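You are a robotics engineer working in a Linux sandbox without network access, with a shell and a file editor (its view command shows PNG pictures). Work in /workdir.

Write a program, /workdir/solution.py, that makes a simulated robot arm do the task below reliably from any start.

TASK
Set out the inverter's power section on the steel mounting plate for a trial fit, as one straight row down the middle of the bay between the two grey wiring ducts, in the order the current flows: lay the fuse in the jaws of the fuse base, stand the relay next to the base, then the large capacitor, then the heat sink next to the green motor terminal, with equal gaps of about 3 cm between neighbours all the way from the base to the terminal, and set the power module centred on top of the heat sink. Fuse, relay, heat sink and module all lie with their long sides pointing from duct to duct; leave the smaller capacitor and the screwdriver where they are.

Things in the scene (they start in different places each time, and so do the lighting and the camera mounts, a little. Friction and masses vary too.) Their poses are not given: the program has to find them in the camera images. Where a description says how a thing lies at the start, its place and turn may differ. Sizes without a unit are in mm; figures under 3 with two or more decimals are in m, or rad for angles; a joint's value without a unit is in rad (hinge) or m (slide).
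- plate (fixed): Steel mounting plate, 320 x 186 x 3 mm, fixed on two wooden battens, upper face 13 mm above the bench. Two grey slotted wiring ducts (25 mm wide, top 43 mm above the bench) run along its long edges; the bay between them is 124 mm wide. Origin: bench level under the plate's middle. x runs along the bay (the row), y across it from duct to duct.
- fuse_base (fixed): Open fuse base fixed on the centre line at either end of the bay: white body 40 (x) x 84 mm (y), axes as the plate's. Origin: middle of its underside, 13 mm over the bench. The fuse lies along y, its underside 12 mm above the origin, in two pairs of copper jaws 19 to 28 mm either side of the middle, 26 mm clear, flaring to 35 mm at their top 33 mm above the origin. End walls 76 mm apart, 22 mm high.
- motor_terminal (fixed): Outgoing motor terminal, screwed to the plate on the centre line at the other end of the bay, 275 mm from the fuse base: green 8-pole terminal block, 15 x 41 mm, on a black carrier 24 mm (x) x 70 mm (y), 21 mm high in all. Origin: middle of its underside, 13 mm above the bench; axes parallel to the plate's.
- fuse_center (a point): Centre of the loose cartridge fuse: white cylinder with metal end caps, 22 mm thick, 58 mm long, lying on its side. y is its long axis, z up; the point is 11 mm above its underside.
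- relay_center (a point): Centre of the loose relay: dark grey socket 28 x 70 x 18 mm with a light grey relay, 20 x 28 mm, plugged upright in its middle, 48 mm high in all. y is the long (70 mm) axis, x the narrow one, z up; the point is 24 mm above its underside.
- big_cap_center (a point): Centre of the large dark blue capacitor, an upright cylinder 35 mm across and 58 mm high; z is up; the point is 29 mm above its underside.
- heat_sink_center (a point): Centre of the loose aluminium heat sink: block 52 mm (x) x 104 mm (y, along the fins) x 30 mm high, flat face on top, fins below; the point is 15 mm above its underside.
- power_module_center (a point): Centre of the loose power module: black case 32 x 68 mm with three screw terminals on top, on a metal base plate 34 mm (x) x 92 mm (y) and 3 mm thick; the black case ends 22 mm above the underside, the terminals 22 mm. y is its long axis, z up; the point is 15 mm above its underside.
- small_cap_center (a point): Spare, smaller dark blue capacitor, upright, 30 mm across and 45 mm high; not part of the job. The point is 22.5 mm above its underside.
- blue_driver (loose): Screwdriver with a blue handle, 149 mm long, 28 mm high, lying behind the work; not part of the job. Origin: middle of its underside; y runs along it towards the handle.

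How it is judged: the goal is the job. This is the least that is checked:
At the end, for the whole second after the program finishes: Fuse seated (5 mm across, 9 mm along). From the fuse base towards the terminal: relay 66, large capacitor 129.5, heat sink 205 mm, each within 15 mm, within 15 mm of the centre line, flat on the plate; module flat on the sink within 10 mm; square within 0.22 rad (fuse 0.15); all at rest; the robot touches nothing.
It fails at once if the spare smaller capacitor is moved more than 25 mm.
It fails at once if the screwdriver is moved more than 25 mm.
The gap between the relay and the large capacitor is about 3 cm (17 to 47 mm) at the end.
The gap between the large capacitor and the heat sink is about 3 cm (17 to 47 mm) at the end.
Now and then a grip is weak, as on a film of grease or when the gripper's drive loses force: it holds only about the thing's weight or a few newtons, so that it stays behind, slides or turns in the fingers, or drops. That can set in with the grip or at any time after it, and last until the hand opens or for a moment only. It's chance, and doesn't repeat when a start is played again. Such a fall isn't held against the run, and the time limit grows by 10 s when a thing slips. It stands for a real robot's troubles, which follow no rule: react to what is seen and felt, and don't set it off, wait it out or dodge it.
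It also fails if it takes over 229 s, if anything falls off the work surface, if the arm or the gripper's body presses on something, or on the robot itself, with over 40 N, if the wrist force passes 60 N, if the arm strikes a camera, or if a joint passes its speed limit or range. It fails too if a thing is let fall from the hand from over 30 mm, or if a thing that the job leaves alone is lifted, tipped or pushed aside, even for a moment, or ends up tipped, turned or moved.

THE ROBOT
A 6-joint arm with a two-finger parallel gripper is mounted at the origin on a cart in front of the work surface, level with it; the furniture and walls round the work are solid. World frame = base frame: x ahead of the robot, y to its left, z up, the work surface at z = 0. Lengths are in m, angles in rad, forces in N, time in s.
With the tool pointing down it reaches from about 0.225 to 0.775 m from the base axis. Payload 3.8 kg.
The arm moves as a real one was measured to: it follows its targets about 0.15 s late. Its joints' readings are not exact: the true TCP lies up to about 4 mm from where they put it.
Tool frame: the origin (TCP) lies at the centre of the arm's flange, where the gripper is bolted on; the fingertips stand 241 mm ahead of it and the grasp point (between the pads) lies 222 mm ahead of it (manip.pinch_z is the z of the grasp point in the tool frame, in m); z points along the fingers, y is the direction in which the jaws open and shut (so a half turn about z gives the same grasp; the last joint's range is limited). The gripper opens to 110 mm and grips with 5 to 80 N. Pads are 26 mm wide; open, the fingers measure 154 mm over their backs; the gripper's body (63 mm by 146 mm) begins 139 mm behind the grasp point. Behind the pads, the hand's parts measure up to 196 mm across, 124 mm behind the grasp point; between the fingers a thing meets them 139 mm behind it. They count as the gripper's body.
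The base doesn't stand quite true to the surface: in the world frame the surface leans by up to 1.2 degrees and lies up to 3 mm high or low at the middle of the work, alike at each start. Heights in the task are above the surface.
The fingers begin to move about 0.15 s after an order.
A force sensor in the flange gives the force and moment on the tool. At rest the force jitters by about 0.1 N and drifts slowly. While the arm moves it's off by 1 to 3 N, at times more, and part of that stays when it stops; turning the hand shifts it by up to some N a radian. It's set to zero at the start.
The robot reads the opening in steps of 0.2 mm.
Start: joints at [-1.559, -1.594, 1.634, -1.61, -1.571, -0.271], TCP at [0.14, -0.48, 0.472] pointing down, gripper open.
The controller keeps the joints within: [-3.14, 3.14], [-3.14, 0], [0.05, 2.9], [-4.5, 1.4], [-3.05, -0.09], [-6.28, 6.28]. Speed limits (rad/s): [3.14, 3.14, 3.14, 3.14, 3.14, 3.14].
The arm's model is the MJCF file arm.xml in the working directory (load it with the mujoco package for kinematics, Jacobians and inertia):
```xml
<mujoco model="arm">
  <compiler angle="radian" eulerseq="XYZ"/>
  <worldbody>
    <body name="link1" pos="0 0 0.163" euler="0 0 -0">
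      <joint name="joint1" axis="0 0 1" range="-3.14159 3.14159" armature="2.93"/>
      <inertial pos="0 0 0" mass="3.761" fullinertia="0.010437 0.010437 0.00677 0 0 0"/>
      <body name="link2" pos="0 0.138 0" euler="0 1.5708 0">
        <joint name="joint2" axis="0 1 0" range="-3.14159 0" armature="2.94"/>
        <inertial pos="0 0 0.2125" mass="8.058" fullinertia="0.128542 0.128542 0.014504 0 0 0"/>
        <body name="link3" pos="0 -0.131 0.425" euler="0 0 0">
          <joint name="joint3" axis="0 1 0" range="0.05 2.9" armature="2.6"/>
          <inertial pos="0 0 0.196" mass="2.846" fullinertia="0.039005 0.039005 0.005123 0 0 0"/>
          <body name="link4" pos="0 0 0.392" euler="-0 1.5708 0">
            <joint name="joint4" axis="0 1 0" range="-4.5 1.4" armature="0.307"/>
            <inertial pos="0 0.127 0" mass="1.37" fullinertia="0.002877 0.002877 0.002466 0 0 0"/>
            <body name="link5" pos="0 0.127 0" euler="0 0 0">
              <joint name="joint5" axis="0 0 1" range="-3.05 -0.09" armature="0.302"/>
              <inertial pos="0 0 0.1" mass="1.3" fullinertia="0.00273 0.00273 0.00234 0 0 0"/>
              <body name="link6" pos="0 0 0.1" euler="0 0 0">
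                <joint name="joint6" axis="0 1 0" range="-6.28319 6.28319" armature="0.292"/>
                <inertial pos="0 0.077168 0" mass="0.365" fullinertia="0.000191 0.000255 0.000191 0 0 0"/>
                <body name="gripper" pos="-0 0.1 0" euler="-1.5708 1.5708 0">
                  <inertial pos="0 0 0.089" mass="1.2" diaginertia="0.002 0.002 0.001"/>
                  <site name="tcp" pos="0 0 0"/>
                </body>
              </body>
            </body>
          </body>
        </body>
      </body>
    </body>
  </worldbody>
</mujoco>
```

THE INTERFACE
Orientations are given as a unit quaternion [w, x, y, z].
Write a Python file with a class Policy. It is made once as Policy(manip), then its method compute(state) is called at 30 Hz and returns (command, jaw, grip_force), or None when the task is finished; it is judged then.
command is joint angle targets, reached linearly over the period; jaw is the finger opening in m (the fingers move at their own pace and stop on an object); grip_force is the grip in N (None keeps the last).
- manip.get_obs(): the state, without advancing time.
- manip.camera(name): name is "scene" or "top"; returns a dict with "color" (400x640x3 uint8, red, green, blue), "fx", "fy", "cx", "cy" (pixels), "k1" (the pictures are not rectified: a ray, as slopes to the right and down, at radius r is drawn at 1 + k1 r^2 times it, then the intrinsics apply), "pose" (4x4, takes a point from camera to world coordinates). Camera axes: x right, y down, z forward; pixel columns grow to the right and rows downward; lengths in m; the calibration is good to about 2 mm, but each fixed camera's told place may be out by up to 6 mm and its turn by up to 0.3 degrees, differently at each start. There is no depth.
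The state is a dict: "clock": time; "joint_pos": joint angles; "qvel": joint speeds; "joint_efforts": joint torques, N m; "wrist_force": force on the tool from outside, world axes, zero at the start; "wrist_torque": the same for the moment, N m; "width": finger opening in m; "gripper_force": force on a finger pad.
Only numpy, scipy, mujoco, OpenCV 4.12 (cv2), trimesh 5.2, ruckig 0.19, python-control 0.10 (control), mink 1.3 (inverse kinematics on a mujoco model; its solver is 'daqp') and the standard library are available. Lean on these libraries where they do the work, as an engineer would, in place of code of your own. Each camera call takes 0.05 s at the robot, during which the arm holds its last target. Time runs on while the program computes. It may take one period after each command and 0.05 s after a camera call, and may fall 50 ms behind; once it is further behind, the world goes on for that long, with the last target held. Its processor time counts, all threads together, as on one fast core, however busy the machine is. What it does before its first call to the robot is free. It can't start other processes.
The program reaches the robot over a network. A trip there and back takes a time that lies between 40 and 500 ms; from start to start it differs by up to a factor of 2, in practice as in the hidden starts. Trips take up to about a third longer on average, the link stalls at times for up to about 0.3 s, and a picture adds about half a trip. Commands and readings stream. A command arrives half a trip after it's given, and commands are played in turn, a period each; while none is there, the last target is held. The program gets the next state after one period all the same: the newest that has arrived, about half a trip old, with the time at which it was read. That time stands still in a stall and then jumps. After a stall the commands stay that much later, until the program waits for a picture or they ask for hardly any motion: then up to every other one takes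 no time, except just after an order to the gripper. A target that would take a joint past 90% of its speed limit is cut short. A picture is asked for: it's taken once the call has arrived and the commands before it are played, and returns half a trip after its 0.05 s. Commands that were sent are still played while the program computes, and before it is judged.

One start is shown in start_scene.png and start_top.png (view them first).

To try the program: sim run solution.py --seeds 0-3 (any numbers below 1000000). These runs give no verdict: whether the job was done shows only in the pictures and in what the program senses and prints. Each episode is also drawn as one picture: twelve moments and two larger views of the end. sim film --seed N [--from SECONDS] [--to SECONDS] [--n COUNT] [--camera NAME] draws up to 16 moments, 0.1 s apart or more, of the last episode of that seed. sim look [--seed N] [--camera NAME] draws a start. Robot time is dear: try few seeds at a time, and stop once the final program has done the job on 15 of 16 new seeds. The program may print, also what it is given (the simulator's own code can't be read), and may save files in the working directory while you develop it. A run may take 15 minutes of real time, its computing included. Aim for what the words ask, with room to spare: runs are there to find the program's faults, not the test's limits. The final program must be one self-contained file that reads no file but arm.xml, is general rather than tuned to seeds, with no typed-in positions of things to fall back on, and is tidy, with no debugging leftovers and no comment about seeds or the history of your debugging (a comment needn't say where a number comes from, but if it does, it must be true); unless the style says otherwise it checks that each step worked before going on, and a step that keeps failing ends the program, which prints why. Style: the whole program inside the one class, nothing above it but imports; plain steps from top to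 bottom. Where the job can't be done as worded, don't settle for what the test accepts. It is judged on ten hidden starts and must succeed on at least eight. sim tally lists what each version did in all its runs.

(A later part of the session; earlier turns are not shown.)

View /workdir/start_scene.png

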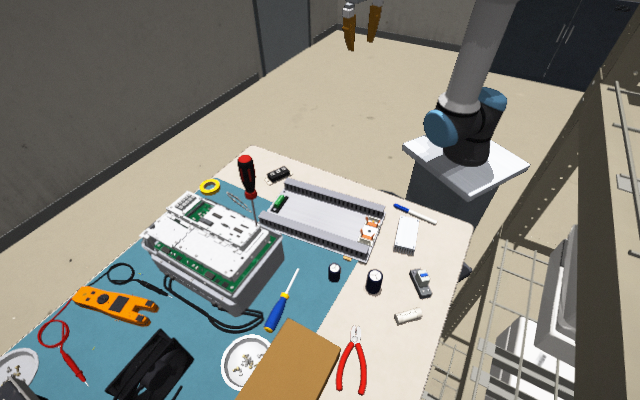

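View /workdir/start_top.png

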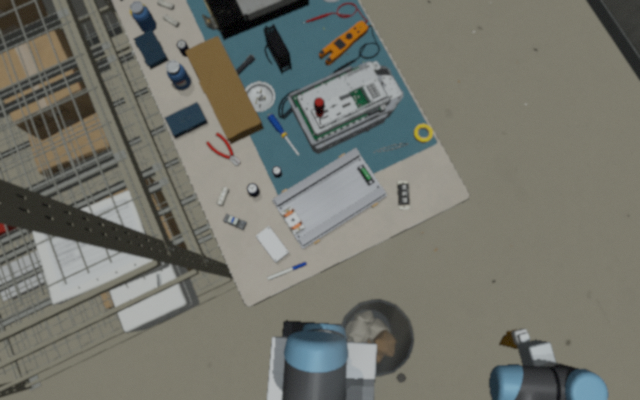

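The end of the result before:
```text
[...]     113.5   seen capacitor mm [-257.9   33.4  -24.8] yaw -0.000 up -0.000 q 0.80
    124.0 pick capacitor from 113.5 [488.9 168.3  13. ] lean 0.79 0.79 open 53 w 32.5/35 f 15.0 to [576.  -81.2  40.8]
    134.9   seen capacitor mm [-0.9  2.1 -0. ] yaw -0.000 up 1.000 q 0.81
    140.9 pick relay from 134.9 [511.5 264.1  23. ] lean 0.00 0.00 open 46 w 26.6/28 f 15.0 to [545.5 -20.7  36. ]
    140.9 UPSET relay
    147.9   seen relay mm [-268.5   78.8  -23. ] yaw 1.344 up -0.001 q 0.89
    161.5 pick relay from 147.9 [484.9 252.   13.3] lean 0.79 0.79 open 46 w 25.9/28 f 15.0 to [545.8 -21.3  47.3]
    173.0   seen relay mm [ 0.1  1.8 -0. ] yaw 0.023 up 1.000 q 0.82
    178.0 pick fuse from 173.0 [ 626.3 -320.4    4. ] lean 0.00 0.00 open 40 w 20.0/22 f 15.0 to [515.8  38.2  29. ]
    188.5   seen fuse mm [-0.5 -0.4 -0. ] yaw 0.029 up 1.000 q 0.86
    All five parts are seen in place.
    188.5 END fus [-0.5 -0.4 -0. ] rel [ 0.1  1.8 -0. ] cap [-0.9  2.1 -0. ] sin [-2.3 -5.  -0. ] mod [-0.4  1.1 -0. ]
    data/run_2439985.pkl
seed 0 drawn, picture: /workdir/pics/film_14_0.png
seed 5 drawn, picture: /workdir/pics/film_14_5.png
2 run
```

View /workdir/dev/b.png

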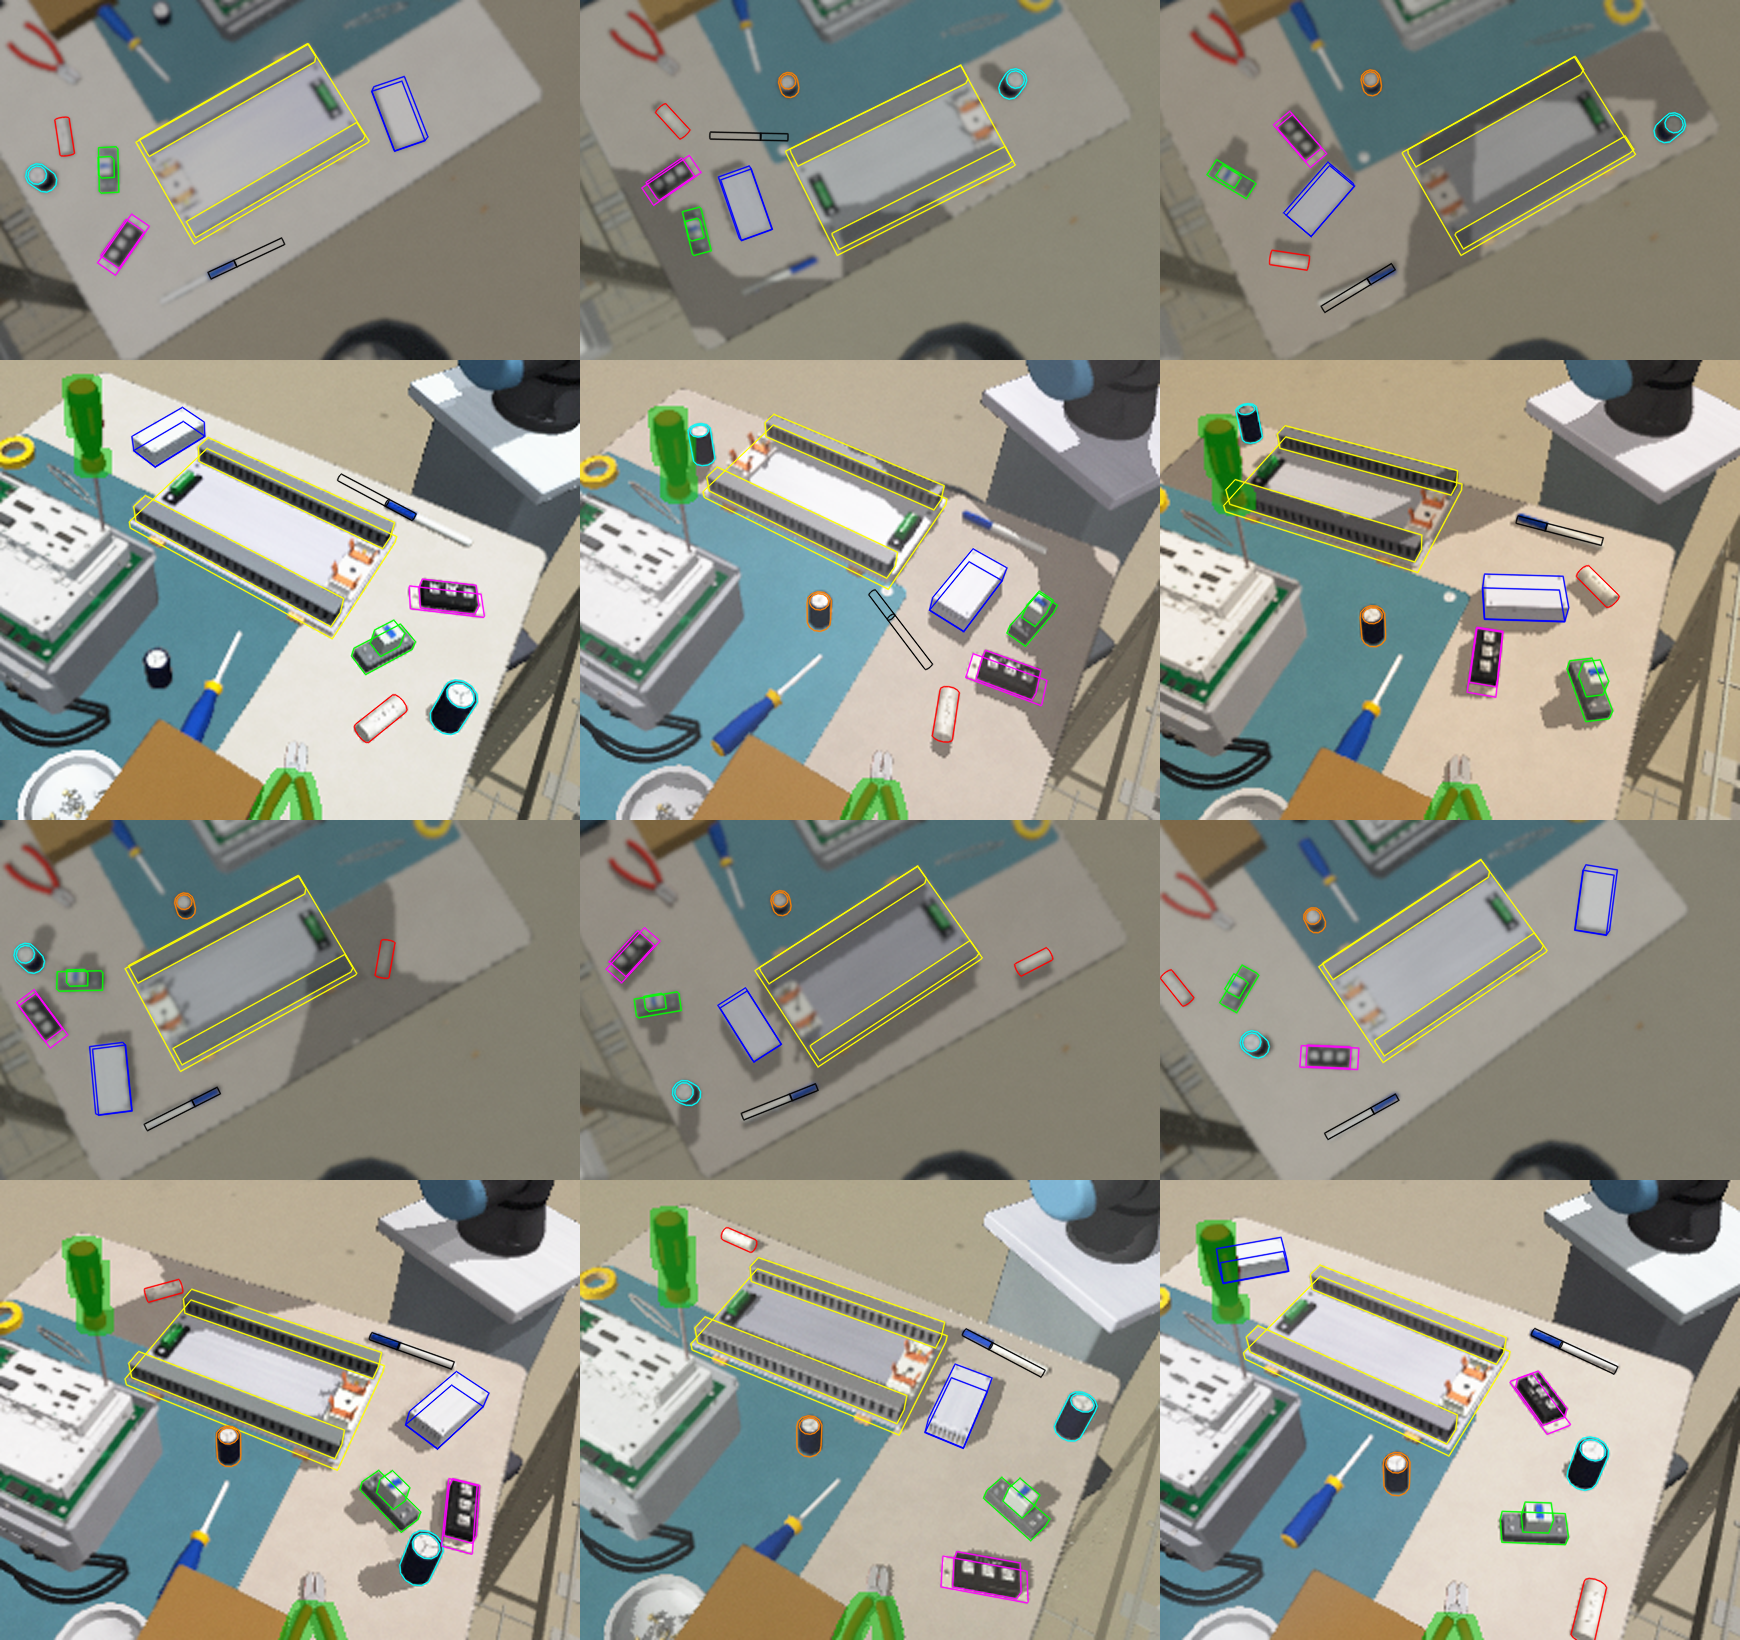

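```bash
cd /workdir; PYTHONPATH=dev python - <<'E'
from ed import *
rep('''    RACK = np.array([0.5, -0.866, 0, 0.126])  # plane of the shelf rack, positive on the bench's side
    DOWN = np.diag([1.0, -1.0, -1.0, 1.0])
''','''    DOWN = np.diag([1.0, -1.0, -1.0, 1.0])

    # Keep-out planes of the workcell, measured from the cameras' pictures; positive on the free side.
    RACK = np.array([0.5, -0.866, 0, 0.126])
    INVERTER = np.array([[-0.866, -0.5, 0, 0.655], [-0.5, 0.866, 0, 0.305]])   # its front and its side
''')
meth('rack_room','''
    def leeway(self, points):
        """Each point's distance from the shelf rack, and from the inverter with the tool standing in it."""
        points = np.c_[points, np.ones(len(points))]
        return np.minimum(points @ self.RACK, (points @ self.INVERTER.T).max(1))
''')
rep("self.rack_room(self.apply(hand, self.body_points)) < 0","self.leeway(self.apply(hand, self.body_points)).min() < 0")
rep("                if self.rack_room(self.apply(np.linalg.inv(self.bench), self.arm.data.xpos[4:])) < 0.052:\n","""                links = self.apply(np.linalg.inv(self.bench), self.arm.data.xpos[4:])   # forearm's end to flange
                if np.any(self.leeway(links) < [0.09, 0.052, 0.052, 0.052]):
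""")
rep("and stay clear of the rack.","and keep out of the furniture.")
rep("            room = min(self.distance(points, others), self.rack_room(points))\n","            leeway = self.leeway(points).min()\n            room = min(self.distance(points, others), leeway)\n")
rep("self.rack_room(points) > 0","leeway > 0")
rep("-hand[:2, 2] @ [-self.RACK[1], self.RACK[0]]","hand[:3, 2] @ self.INVERTER[0, :3]")
rep('''        It may have slid down in the fingers unnoticed, so the last 2 cm are done by feel.
        """
        hand = plan["place"]
''','''        It may have slid down in the fingers, or just dropped from them, so the last stretch is done by feel.
        """
        hand = plan["place"]
        top = self.apply(plan["goal"], self.skin[plan["name"]])[:, 2].max()
        stretch = max(0.02, top + 0.001 - hand[2, 3])
''')
rep("self.frame([0, 0, 0.02]) @ hand, 0.4","self.frame([0, 0, stretch]) @ hand, 0.4")
rep('''        if not self.hand_empty():
            yield from self.feel([0, 0, -1], 0.026, lead=0.0035)
''','''        yield from self.feel([0, 0, -1], stretch + 0.006, 0.0035, self.hand_empty)
''')
rep("lead=0.0025):","lead=0.0025, stop=None):")
rep("if reached > distance - 0.0003:","if reached > distance - 0.0003 or (stop and stop()):")
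rep("((0.007, 0.012, 0), (0.003","((0.008, 0.008, 0), (0.003")
rep("LAST_START = 215","LAST_START = 208")
rep(".mean() if name in self.holds else 0",'.mean() if name != "spare" else 0')
E
python dev/off.py "range(180)" | sort -n > data/off.txt; python dev/sum.py | grep -A1 minscore; grep -v ALT data/off.txt; python dev/t8.py | grep -v lean; python dev/drop.py "range(100,200)" | sort -n > data/drop.txt; grep BAD data/drop.txt | cut -c1-200; wc -l data/drop.txt; sed -n 1,420p solution.py
```

```text
fuse 179 minscore 0.48 
  margin [(52, 0.7, 0.58, 0.77, 2.0), (67, 0.77, 0.64, 0.9, 3.0), (106, 0.48, 0.31, 0.7, 4.0), (24, 0.67, 0.48, 0.79, 1.0), (154, 0.56, 0.37, 0.73, 5.0)] 
--
rela 179 minscore 0.47 
  margin [(111, 0.5, 0.28, 0.78, 2.0), (123, 0.51, 0.24, 0.85, 2.0), (134, 0.66, 0.38, 0.83, 3.0), (162, 0.47, 0.16, 0.69, 2.0), (23, 0.51, 0.2, 0.81, 1.0)] 
--
capa 179 minscore 0.7 
  margin [(29, 0.73, 0.46, 0.65, 2.0), (111, 0.7, 0.43, 0.73, 1.0), (23, 0.78, 0.46, 0.73, 1.0), (162, 0.74, 0.41, 0.6, 1.0), (25, 0.76, 0.4, 0.66, 0.0)] 
--
spar 178 minscore 0.7 
  margin [(78, 0.78, 0.49, -0.99, 0.0), (146, 0.72, 0.42, -0.99, 0.0), (21, 0.75, 0.44, -0.99, 0.0), (5, 0.78, 0.45, -0.98, 0.0), (31, 0.76, 0.43, -0.99, 0.0)] 
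--
sink 179 minscore 0.72 
  margin [(112, 0.99, 0.61, 0.95, 2.0), (1, 0.84, 0.45, 0.95, 2.0), (129, 0.98, 0.59, 0.94, 2.0), (149, 0.99, 0.58, 0.96, 3.0), (87, 0.82, 0.4, 0.97, 2.0)] 
--
modu 179 minscore 0.61 
  margin [(34, 0.7, 0.45, 0.69, 1.0), (3, 0.77, 0.48, 0.76, 2.0), (93, 0.78, 0.49, 0.73, 1.0), (151, 0.63, 0.33, 0.62, 1.0), (27, 0.91, 0.61, 0.78, 0.0)] 
--
pen 179 minscore 0.61 
  margin [(130, 0.8, 0.8, -0.98, 0.0), (171, 0.76, 0.76, -0.83, 0.0), (95, 0.82, 0.81, -0.98, 0.0), (15, 0.78, 0.77, -0.98, 0.0), (22, 0.8, 0.78, -0.98, 0.0)] 
[ 0.064  0.456 -0.51 ] [0.737 0.72  0.65 ] [0.064 0.065 0.067 0.068 0.086 0.09  0.091 0.094 0.105 0.106 0.113 0.115 0.117 0.12  0.129 0.146 0.146 0.152 0.161 0.194]
107 relay up [ 0.   -0.81 -0.58] z 38 | err 9.9 mm 35 deg q 0.69 t 3.8 BADSEE| sin>home(0.1s) mod>home(0.2s) BADPLAN there is no room to move the relay
149 sink up [0.01 0.   1.  ] z 36 | err 27.8 mm 2 deg q 0.82 t 8.4 BADSEE| sin>home(0.0s)
161 fuse up [0. 0. 1.] z 11 BADSEE the fuse is nowhere to be seen fus>home(0.0s)
164 relay up [ 0.99  0.   -0.13] z 26 | err 0.0 mm 0 deg q 0.99 t 4.1 | rel>side(0.2s) rel>side(0.1s) rel>side(0.1s) rel>side(0.1s) rel>side(0.1s) rel>side(0.1s) rel>side(0.1s) rel>side(0.1s) rel>side
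184 relay up [ 0.99  0.   -0.13] z 26 | err 0.1 mm 0 deg q 0.99 t 4.5 | rel>side(0.2s) rel>side(0.1s) rel>side(0.1s) rel>side(0.1s) rel>side(0.1s) rel>side(0.1s) rel>side(0.1s) rel>side(0.1s) rel>side
190 relay up [-0.  0. -1.] z 37 | err 0.1 mm 0 deg q 0.99 t 3.8 | cap>home(1.0s) BADPLAN there is no room to move the relay
193 capacitor up [-0. -0.  1.] z 72 BADSEE the capacitor is nowhere to be seen cap>home(0.3s)
100 data/drop.txt
import itertools

import cv2
import mink
import mujoco
import numpy as np
import ruckig
from scipy.optimize import least_squares


class Policy:
    """Sets out the inverter's power section on the mounting plate; job() lists the steps.

    Things are found by drawing their shapes into both camera views and moving them until
    drawing and picture agree. Poses are 4x4 matrices in the bench frame, which is the world
    frame levelled to the work surface. A hand pose has its origin between the fingertips.
    Shapes are written in mm, everything else in m, rad, N and s.
    """

    PERIOD = 1 / 30
    TIP = 0.241                  # flange to fingertips
    WRIST_CAP = 0.390            # fingertips to the blue cap on the wrist, on the tool axis
    REACH = (0.28, 0.775)
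    PLATE_TOP, DUCT_TOP = 0.013, 0.043
    BASE_X, TERMINAL_X = -0.1375, 0.1375
    ROW = {"fuse": 0.0, "relay": 0.066, "capacitor": 0.1295, "sink": 0.205}  # from the fuse base
    GRIP = 15.0
    LAST_START = 208             # no move is begun later than this
    BLUR = {"top": 0.95, "scene": 0.5}       # softness of the pictures, pixels
    DOWN = np.diag([1.0, -1.0, -1.0, 1.0])

    # Keep-out planes of the workcell, measured from the cameras' pictures; positive on the free side.
    RACK = np.array([0.5, -0.866, 0, 0.126])
    INVERTER = np.array([[-0.866, -0.5, 0, 0.655], [-0.5, 0.866, 0, 0.305]])   # its front and its side

    def __init__(self, manip):
        self.manip = manip
        self.arm = mink.Configuration(mujoco.MjModel.from_xml_path("arm.xml"))
        self.task = mink.FrameTask("tcp", "site", position_cost=1.0, orientation_cost=0.3)
        self.build_shapes()
        self.physics = {name: self.build_physics(name) for name in self.holds}
        self.bench = np.eye(4)                                 # bench frame to world
        self.mount = {name: np.eye(4) for name in self.BLUR}   # corrections to the told camera poses
        self.cams = {}
        self.pose = {}
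        self.hand_sights, self.touches = [], []
        self.state = self.q = self.hand = None
        self.jaw = 0.0
        self.steps = self.job()

    def compute(self, state):
        self.state = state
        try:
            next(self.steps)
        except StopIteration:
            return None
        except RuntimeError as trouble:
            print(f"Stopped: {trouble}.")
            return None
        return self.q, self.jaw, self.GRIP

    # ------------------------------------------------------------------ the job

    def job(self):
        """Each yield lets one control period pass."""
        self.q = np.array(self.state["joint_pos"])
        self.home = self.hand = self.felt_hand()

        # 1. Find the plate.
        yield from self.look()
        self.find_plate()

        # 2. Tie cameras, bench and arm together: touch the plate and show the hand.
        yield from self.survey()
        self.calibrate([])

        # 3. Find the loose parts, the most distinct first, and refine the calibration with them.
        #    The spare capacitor and the pen are found so as not to be mistaken for parts, or touched.
        for name in "capacitor", "module", "sink", "relay", "spare", "pen", "fuse":
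            self.find_part(name)
        self.calibrate(self.holds)
        self.remember_background()
        self.start = dict(self.pose)

        # 4. Move one part at a time and look at the result, until all are seen in place.
        order = self.working_order()
        moves = dict.fromkeys(order, 0)
        while waiting := [name for name in order if not self.in_place(name)]:
            plan = self.next_move(waiting)
            name = plan["name"]
            moves[name] += 1
            if moves[name] > 6:
                raise RuntimeError(f"the {name} is still not in place after six tries")
            if self.state["clock"] > self.LAST_START:
                raise RuntimeError(f"there is no time left to move the {name}")
            delivered = (yield from self.pick(plan)) and (yield from self.place(plan))
            yield from self.look()
            self.follow_parts(name, plan["goal"] if delivered else self.pose[name])
        print("All five parts are seen in place.")

    def working_order(self):
        """Fill the far end first, so that little is carried over parts already set out.

        The sink precedes the capacitor, which would stand close to the fingers.
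        """
        middle = np.mean([self.pose[name][:, 3] for name in self.holds], axis=0)
        if np.linalg.solve(self.pose["plate"], middle)[0] > 0:
            return ["fuse", "relay", "sink", "capacitor", "module"]
        return ["sink", "module", "capacitor", "relay", "fuse"]

    def goal(self, name):
        if name == "module":
            return self.pose["sink"] @ self.frame([0, 0, 0.030])
        underside = self.PLATE_TOP + (0.012 if name == "fuse" else 0)
        return self.pose["plate"] @ self.frame([self.BASE_X + self.ROW[name], 0, underside + self.drop(name)])

    def in_place(self, name):
        if name == "module" and not self.in_place("sink"):
            return False
        error = np.linalg.solve(self.goal(name), self.pose[name])
        slack, turn = ([0.007, 0.007, 0.003], 0.12) if name == "fuse" else ([0.006, 0.006, 0.003], 0.08)
        square = name == "capacitor" or abs(error[0, 1]) < turn
        return square and error[2, 2] > 0.99 and np.all(abs(error[:3, 3]) < slack)

    # ------------------------------------------------------------------ handling

    def survey(self):
        """Touch both ends of the empty bay and one duct, hover beyond the plate, and have the hand pictured."""
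        plate = self.pose["plate"]
        eye = self.cams["scene"]["pose"][:3, 3]
        near = np.sign((eye - plate[:3, 3]) @ plate[:3, 0])
        stations = [(-0.085, -0.012, self.PLATE_TOP, 0.09), (0.075, -0.012, self.PLATE_TOP, 0),
                    (0.075, 0.0745, self.DUCT_TOP, 0.06), (0.24, 0, None, 0.09)]
        for x, y, level, crossing in stations:
            spot = self.apply(plate, [near * x, near * y, level + 0.009 if level else crossing])
            bearing = np.arctan2(*(eye - spot)[1::-1])
            hand = self.frame(spot, [0, 0, bearing - np.pi / 2]) @ self.DOWN   # a finger's back faces the camera
            yield from self.travel(hand, crossing)
            yield from self.move(hand, 0.6)
            if level != self.DUCT_TOP:
                yield from self.settle()
                self.sight_hand()
            if level:
                contact = yield from self.feel([0, 0, -1], 0.02)
                if contact is None:
                    raise RuntimeError("the plate is not where the cameras put it")
                self.touches.append(self.apply(self.bench, contact - [0, 0, level]))
                yield from self.move(hand)

    def pick(self, plan):
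        """Grip the part; tells whether the fingers hold it firmly."""
        name, hand = plan["name"], plan["pick"]
        self.jaw = plan["opening"]
        above = hand @ self.frame([0, 0, -0.06])
        yield from self.travel(above, 0.11)
        yield from self.move(above)
        if plan["wary"]:
            yield from self.move(hand @ self.frame([0, 0, -0.025]), 0.5)
            yield from self.feel(hand[:3, 2], 0.025)
        else:
            yield from self.move(hand, 0.5)
        yield from self.settle()
        yield from self.set_jaw(0.0)
        width, force = self.state["width"], self.state["gripper_force"]
        if abs(width - plan["width"]) < 0.004 and force > 0.9 * self.GRIP:
            return True
        print(f"Poor grip on the {name}: {1000 * width:.1f} mm, {force:.1f} N.")
        yield from self.let_go(plan["opening"])
        return False

    def place(self, plan):
        """Carry the part low over what lies between, and set it down; tells whether it got there.

        It may have slid down in the fingers, or just dropped from them, so the last stretch is done by feel.
        """
        hand = plan["place"]
        top = self.apply(plan["goal"], self.skin[plan["name"]])[:, 2].max()
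        stretch = max(0.02, top + 0.001 - hand[2, 3])
        yield from self.travel(hand, self.carrying_height(plan), 0.6, self.hand_empty)
        yield from self.move(self.frame([0, 0, stretch]) @ hand, 0.4, self.hand_empty)
        yield from self.feel([0, 0, -1], stretch + 0.006, 0.0035, self.hand_empty)
        if self.hand_empty():
            print(f"The {plan['name']} slipped from the fingers.")
            return False
        yield from self.let_go(plan["release"])
        return True

    def hand_empty(self):
        return self.state["width"] < 0.002

    def let_go(self, opening):
        yield from self.set_jaw(min(max(opening, self.state["width"] + 0.006), 0.11))
        yield from self.move(self.hand @ self.frame([0, 0, -0.06]), 0.6)

    def set_jaw(self, opening):
        """Order an opening and wait until the fingers are there, or have closed on something."""
        self.jaw = opening
        since = self.state["clock"]
        first = width = self.state["width"]
        for _ in range(60):
            yield
            now = self.state["width"]
            if abs(now - opening) < 0.001:
                return
            if now > first - 0.002 or abs(now - width) > 0.0003:
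                since, width = self.state["clock"], now
            elif self.state["clock"] - since > 0.25:
                return

    # ------------------------------------------------------------------ planning

    def next_move(self, waiting):
        """The first part that can go to its place, or else to a spot from which it can.

        As a last resort the tapered fingertips may feel their way into a gap that looks too tight.
        """
        for least_room, name in itertools.product((0.001, -0.005), waiting):
            goals = [] if name == "module" and "sink" in waiting else [self.goal(name)]
            if self.pose[name][2, 2] < 0.99 or self.pose[name][2, 3] > self.drop(name) + 0.006:
                goals += self.stopovers(name)
            for goal in goals:
                if plan := self.plan(name, goal, least_room):
                    return plan
        raise RuntimeError(f"there is no room to move the {waiting[0]}")

    def stopovers(self, name):
        """Poses where parts lay at the start: upright, or else lying with the top towards the robot."""
        upright, lying = [], []
        spots = [self.start[other][:3, 3] for other in self.holds]
        for x, y, _ in sorted(spots, key=lambda spot: np.linalg.norm(spot - self.pose[name][:3, 3])):
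            facing = self.frame([x, y, 0], [0, 0, np.arctan2(y, x)])
            for poses, turn in (upright, [0, 0, 0]), (lying, [0, -np.pi / 2, 0]):
                pose = facing @ self.frame(turn=turn)
                pose[2, 3] = self.drop(name, pose)
                poses.append(pose)
        return upright + lying if self.pose[name][2, 2] < 0.9 else upright

    def plan(self, name, goal, least_room):
        """The grasp with the most room and the least lean that suits both ends of a move."""
        pose = self.pose[name]
        others = self.others(name)
        if self.blocked(name, goal):
            return None
        spins = np.arange(12) * np.pi / 6 if name == "capacitor" else (0, np.pi)
        upright = pose[2, 2] > 0.999
        pitches = np.radians([0, -15, 15] if upright else np.arange(-180, 180, 22.5))
        best, lowest = None, np.inf
        for (turn, width, height, depth, penalty), pitch in itertools.product(self.holds[name], pitches):
            grasp = (self.frame([0, 0, height], turn) @ self.frame(turn=[0, pitch, 0])
                     @ self.DOWN @ self.frame([0, 0, depth]))
            picks = [pose @ grasp @ self.frame(turn=[roll, 0, 0]) for roll in (0, -0.1, 0.1)]
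            picks = [(*self.judge(hand, width, others, least_room), hand) for hand in picks]
            cost, opening, pick = picks[np.argmin(np.add([p[0] for p in picks], [0, 3, 3]))]
            if cost + penalty >= lowest:
                continue
            for spin in spins:
                place = goal @ self.frame(turn=[0, 0, spin]) @ grasp
                more, release = self.judge(place, width, others, 0.001)
                for flip in self.frame(), self.frame(turn=[0, 0, np.pi]):
                    first, second = self.to_path(pick @ flip)[5], self.to_path(place @ flip)[5]
                    total = cost + more + penalty + 0.4 * abs(second - first) + 0.1 * (abs(first) + abs(second))
                    if total < lowest and self.passable(pick @ flip, place @ flip):
                        lowest = total
                        best = {"name": name, "goal": goal, "pick": pick @ flip, "place": place @ flip,
                                "width": width, "opening": opening, "release": min(release, width + 0.012),
                                "wary": not upright or least_room < 0}
        return best

    def blocked(self, name, goal):
        """Whether another loose part is in the way of this one standing at the goal."""
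        points = self.apply(goal, self.skin[name])
        stack = {"sink", "module"}
        stacked = np.linalg.norm(self.pose["module"][:3, 3] - self.goal("module")[:3, 3]) < 0.012
        for other in self.pose:
            if other in (name, "plate") or ({name, other} == stack and (stacked or goal[2, 3] > 0.05)):
                continue
            if self.distance(points, [(self.shape[other], self.pose[other])]) < 0.004:
                return True
        return False

    def judge(self, hand, width, others, least_room):
        """Cost of a hand pose, infinite if it is unsafe, and the finger opening that suits it."""
        lean = np.arccos(np.clip(-hand[2, 2], -1, 1))
        outward = hand[:3, 2] @ self.INVERTER[0, :3]   # tall things stand behind the work
        if lean > 0.9 or outward > 0.3:
            return np.inf, width
        best = np.inf, width
        for margin in 0.009, 0.006, 0.004:
            opening = min(width + 2 * margin, 0.11)
            finger = self.finger_points + [0, opening / 2, 0]
            points = self.apply(hand, np.vstack([finger, finger * [1, -1, 1], self.body_points]))
            leeway = self.leeway(points).min()
            room = min(self.distance(points, others), leeway)
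            if room > least_room and leeway > 0 and points[:, 2].min() > 0.002:
                cost = 0.02 / min(room - least_room + 0.001, 0.015) + 0.04 / (opening - width) + 8 * lean
                best = min(best, (cost, opening))
            if room > margin:
                break
        return best

    def passable(self, *hands):
        """Whether the arm can go through these hand poses in turn and keep out of the furniture."""
        q = self.q
        for start, end in itertools.pairwise([self.hand, *hands]):
            for path in np.linspace(self.to_path(start), self.to_path(end), 9)[1:]:
                hand = self.from_path(path)
                q = self.solve_arm(hand, q)
                if q is None or self.leeway(self.apply(hand, self.body_points)).min() < 0:
                    return False
                links = self.apply(np.linalg.inv(self.bench), self.arm.data.xpos[4:])   # forearm's end to flange
                if np.any(self.leeway(links) < [0.09, 0.052, 0.052, 0.052]):
                    return False
        return True

    def leeway(self, points):
        """Each point's distance from the shelf rack, and from the inverter with the tool standing in it."""
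        points = np.c_[points, np.ones(len(points))]
        return np.minimum(points @ self.RACK, (points @ self.INVERTER.T).max(1))

    def carrying_height(self, plan):
        """Fingertip height at which the held part clears everything near its path."""
        name = plan["name"]
        start, end = plan["pick"][:3, 3], plan["place"][:3, 3]
        held = self.apply(np.linalg.solve(plan["pick"], self.pose[name]), self.skin[name])
        turns = np.linspace(self.to_path(plan["pick"]), self.to_path(plan["place"]), 7)
        swept = np.vstack([held @ self.from_path(turn)[:3, :3].T for turn in turns])
        points = np.vstack([self.apply(pose, self.skin[other]) for other, pose in self.pose.items() if other != name])
        way = (end - start)[:2]
        share = np.clip((points[:, :2] - start[:2]) @ way / (way @ way + 1e-9), 0, 1)
        aside = np.linalg.norm(points[:, :2] - start[:2] - share[:, None] * way, axis=1)
        radius = max(np.hypot(*swept[:, :2].T).max(), plan["width"] / 2) + 0.015
        highest = points[aside < radius, 2].max(initial=0.03)
        return max(highest + 0.02 - swept[:, 2].min(), start[2] + 0.02, end[2] + 0.02)

    # ------------------------------------------------------------------ motion

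    def travel(self, hand, height, pace=1.0, stop=None):
        """Rise to a height and cross over to above a hand pose."""
        for pose in self.hand, hand:
            raised = self.frame([0, 0, max(height - pose[2, 3], 0)]) @ pose
            yield from self.move(raised, pace, stop)

    def move(self, hand, pace=1.0, stop=None):
        """Jerk-limited straight move of the fingertips."""
        request, path = ruckig.InputParameter(1), ruckig.Trajectory(1)
        start = self.to_path(self.hand)
        way = self.to_path(hand) - start
        length = max(np.linalg.norm(way[:3]), 0.5 * np.linalg.norm(way[3:5]), 0.25 * abs(way[5]))
        if length < 1e-5:
            return
        request.target_position = [length]
        request.max_velocity, request.max_acceleration, request.max_jerk = [0.45 * pace], [1.5 * pace], [12 * pace]
        ruckig.Ruckig(1).calculate(request, path)
        for t in np.arange(0, path.duration, self.PERIOD) + self.PERIOD:
            if stop and stop():
                return
            yield from self.command(self.from_path(start + way * path.at_time(t)[0][0] / length))

    def feel(self, direction, distance, lead=0.0025, stop=None):
        """Creep on until something resists; returns the fingertips' place at the contact, or None.

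        The target never leads the reported place by much, which bounds the force whatever the delay.
        """
        yield from self.settle()
        direction, start, forces = np.array(direction, float), self.hand, []
        for _ in range(4):
            forces.append(self.state["wrist_force"])
            yield
        rest, sent, pressed = np.mean(forces, axis=0), 0.0, 0
        for _ in range(400):
            reached = (self.felt_hand()[:3, 3] - start[:3, 3]) @ direction
            push = (rest - self.state["wrist_force"]) @ direction
            pressed = pressed + 1 if push > 3.0 else 0
            if pressed == 2:
                yield from self.move(self.frame(direction * reached) @ start)
                return start[:3, 3] + direction * (reached - push / 15000)
            if reached > distance - 0.0003 or (stop and stop()):
                break
            if not pressed:
                sent = min(sent + 0.012 * self.PERIOD, reached + lead, distance)
            yield from self.command(self.frame(direction * sent) @ start)
        return None

    def settle(self):
        for _ in range(60):
            yield
            if abs(self.state["joint_pos"] - self.q).max() < 0.001:
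                return

    def command(self, hand):
        q = self.solve_arm(hand, self.q)
        if q is None:
            raise RuntimeError("a move leaves the arm's reach")
        self.hand = hand
        periods = 1 + int(abs(q - self.q).max() / (2.6 * self.PERIOD))
        for self.q in np.linspace(self.q, q, periods + 1)[1:]:
            yield

    def solve_arm(self, hand, q):
        self.arm.update(q)
        self.task.set_target(mink.SE3.from_matrix(self.bench @ hand @ self.frame([0, 0, -self.TIP])))
        for _ in range(12):
            if np.linalg.norm(self.task.compute_error(self.arm)) < 2e-5:
                return self.arm.q
            self.arm.integrate_inplace(mink.solve_ik(self.arm, [self.task], 1.0, "daqp", damping=1e-5), 1.0)
        return None

    def felt_hand(self):
        self.arm.update(self.state["joint_pos"])
        flange = self.arm.get_transform_frame_to_world("tcp", "site").as_matrix()
        return np.linalg.solve(self.bench, flange @ self.frame([0, 0, self.TIP]))

    def to_path(self, hand):
        """A hand pose as place, lean from the vertical and twist, in which moves are straight."""
        lean = self.swing([0, 0, -1], hand[:3, 2])
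        level = self.frame(turn=-lean) @ hand
        return np.r_[hand[:3, 3], lean[:2], np.arctan2(level[1, 0], level[0, 0])]

    def from_path(self, path):
        return self.frame(path[:3], [*path[3:5], 0]) @ self.frame(turn=[0, 0, path[5]]) @ self.DOWN
multiprocessing.pool.RemoteTraceback: 
"""
Traceback (most recent call last):
  File "/workdir/dev/off.py", line 31, in one
    msg+=' ALT '+str([(round(float(a),2),b[:2,3].round(2).tolist()) for a,b in sorted(o[-1],key=lambda x:-x[0])[:4]])+' PEN '+str(p.pose['pen'][:2,3])
                                                                                                                                  ~~~~~~^^^^^^^
KeyError: 'pen'
"""

The above exception was the direct cause of the following exception:

Traceback (most recent call last):
  File "/workdir/dev/off.py", line 38, in <module>
    S=eval(sys.argv[1]);R=Pool(4).map(one,S,1);pickle.dump(dict(zip(S,R)),open('data/off.pkl','wb'))
                          ~~~~~~~~~~~^^^^^^^^^
KeyError: 'pen'
```

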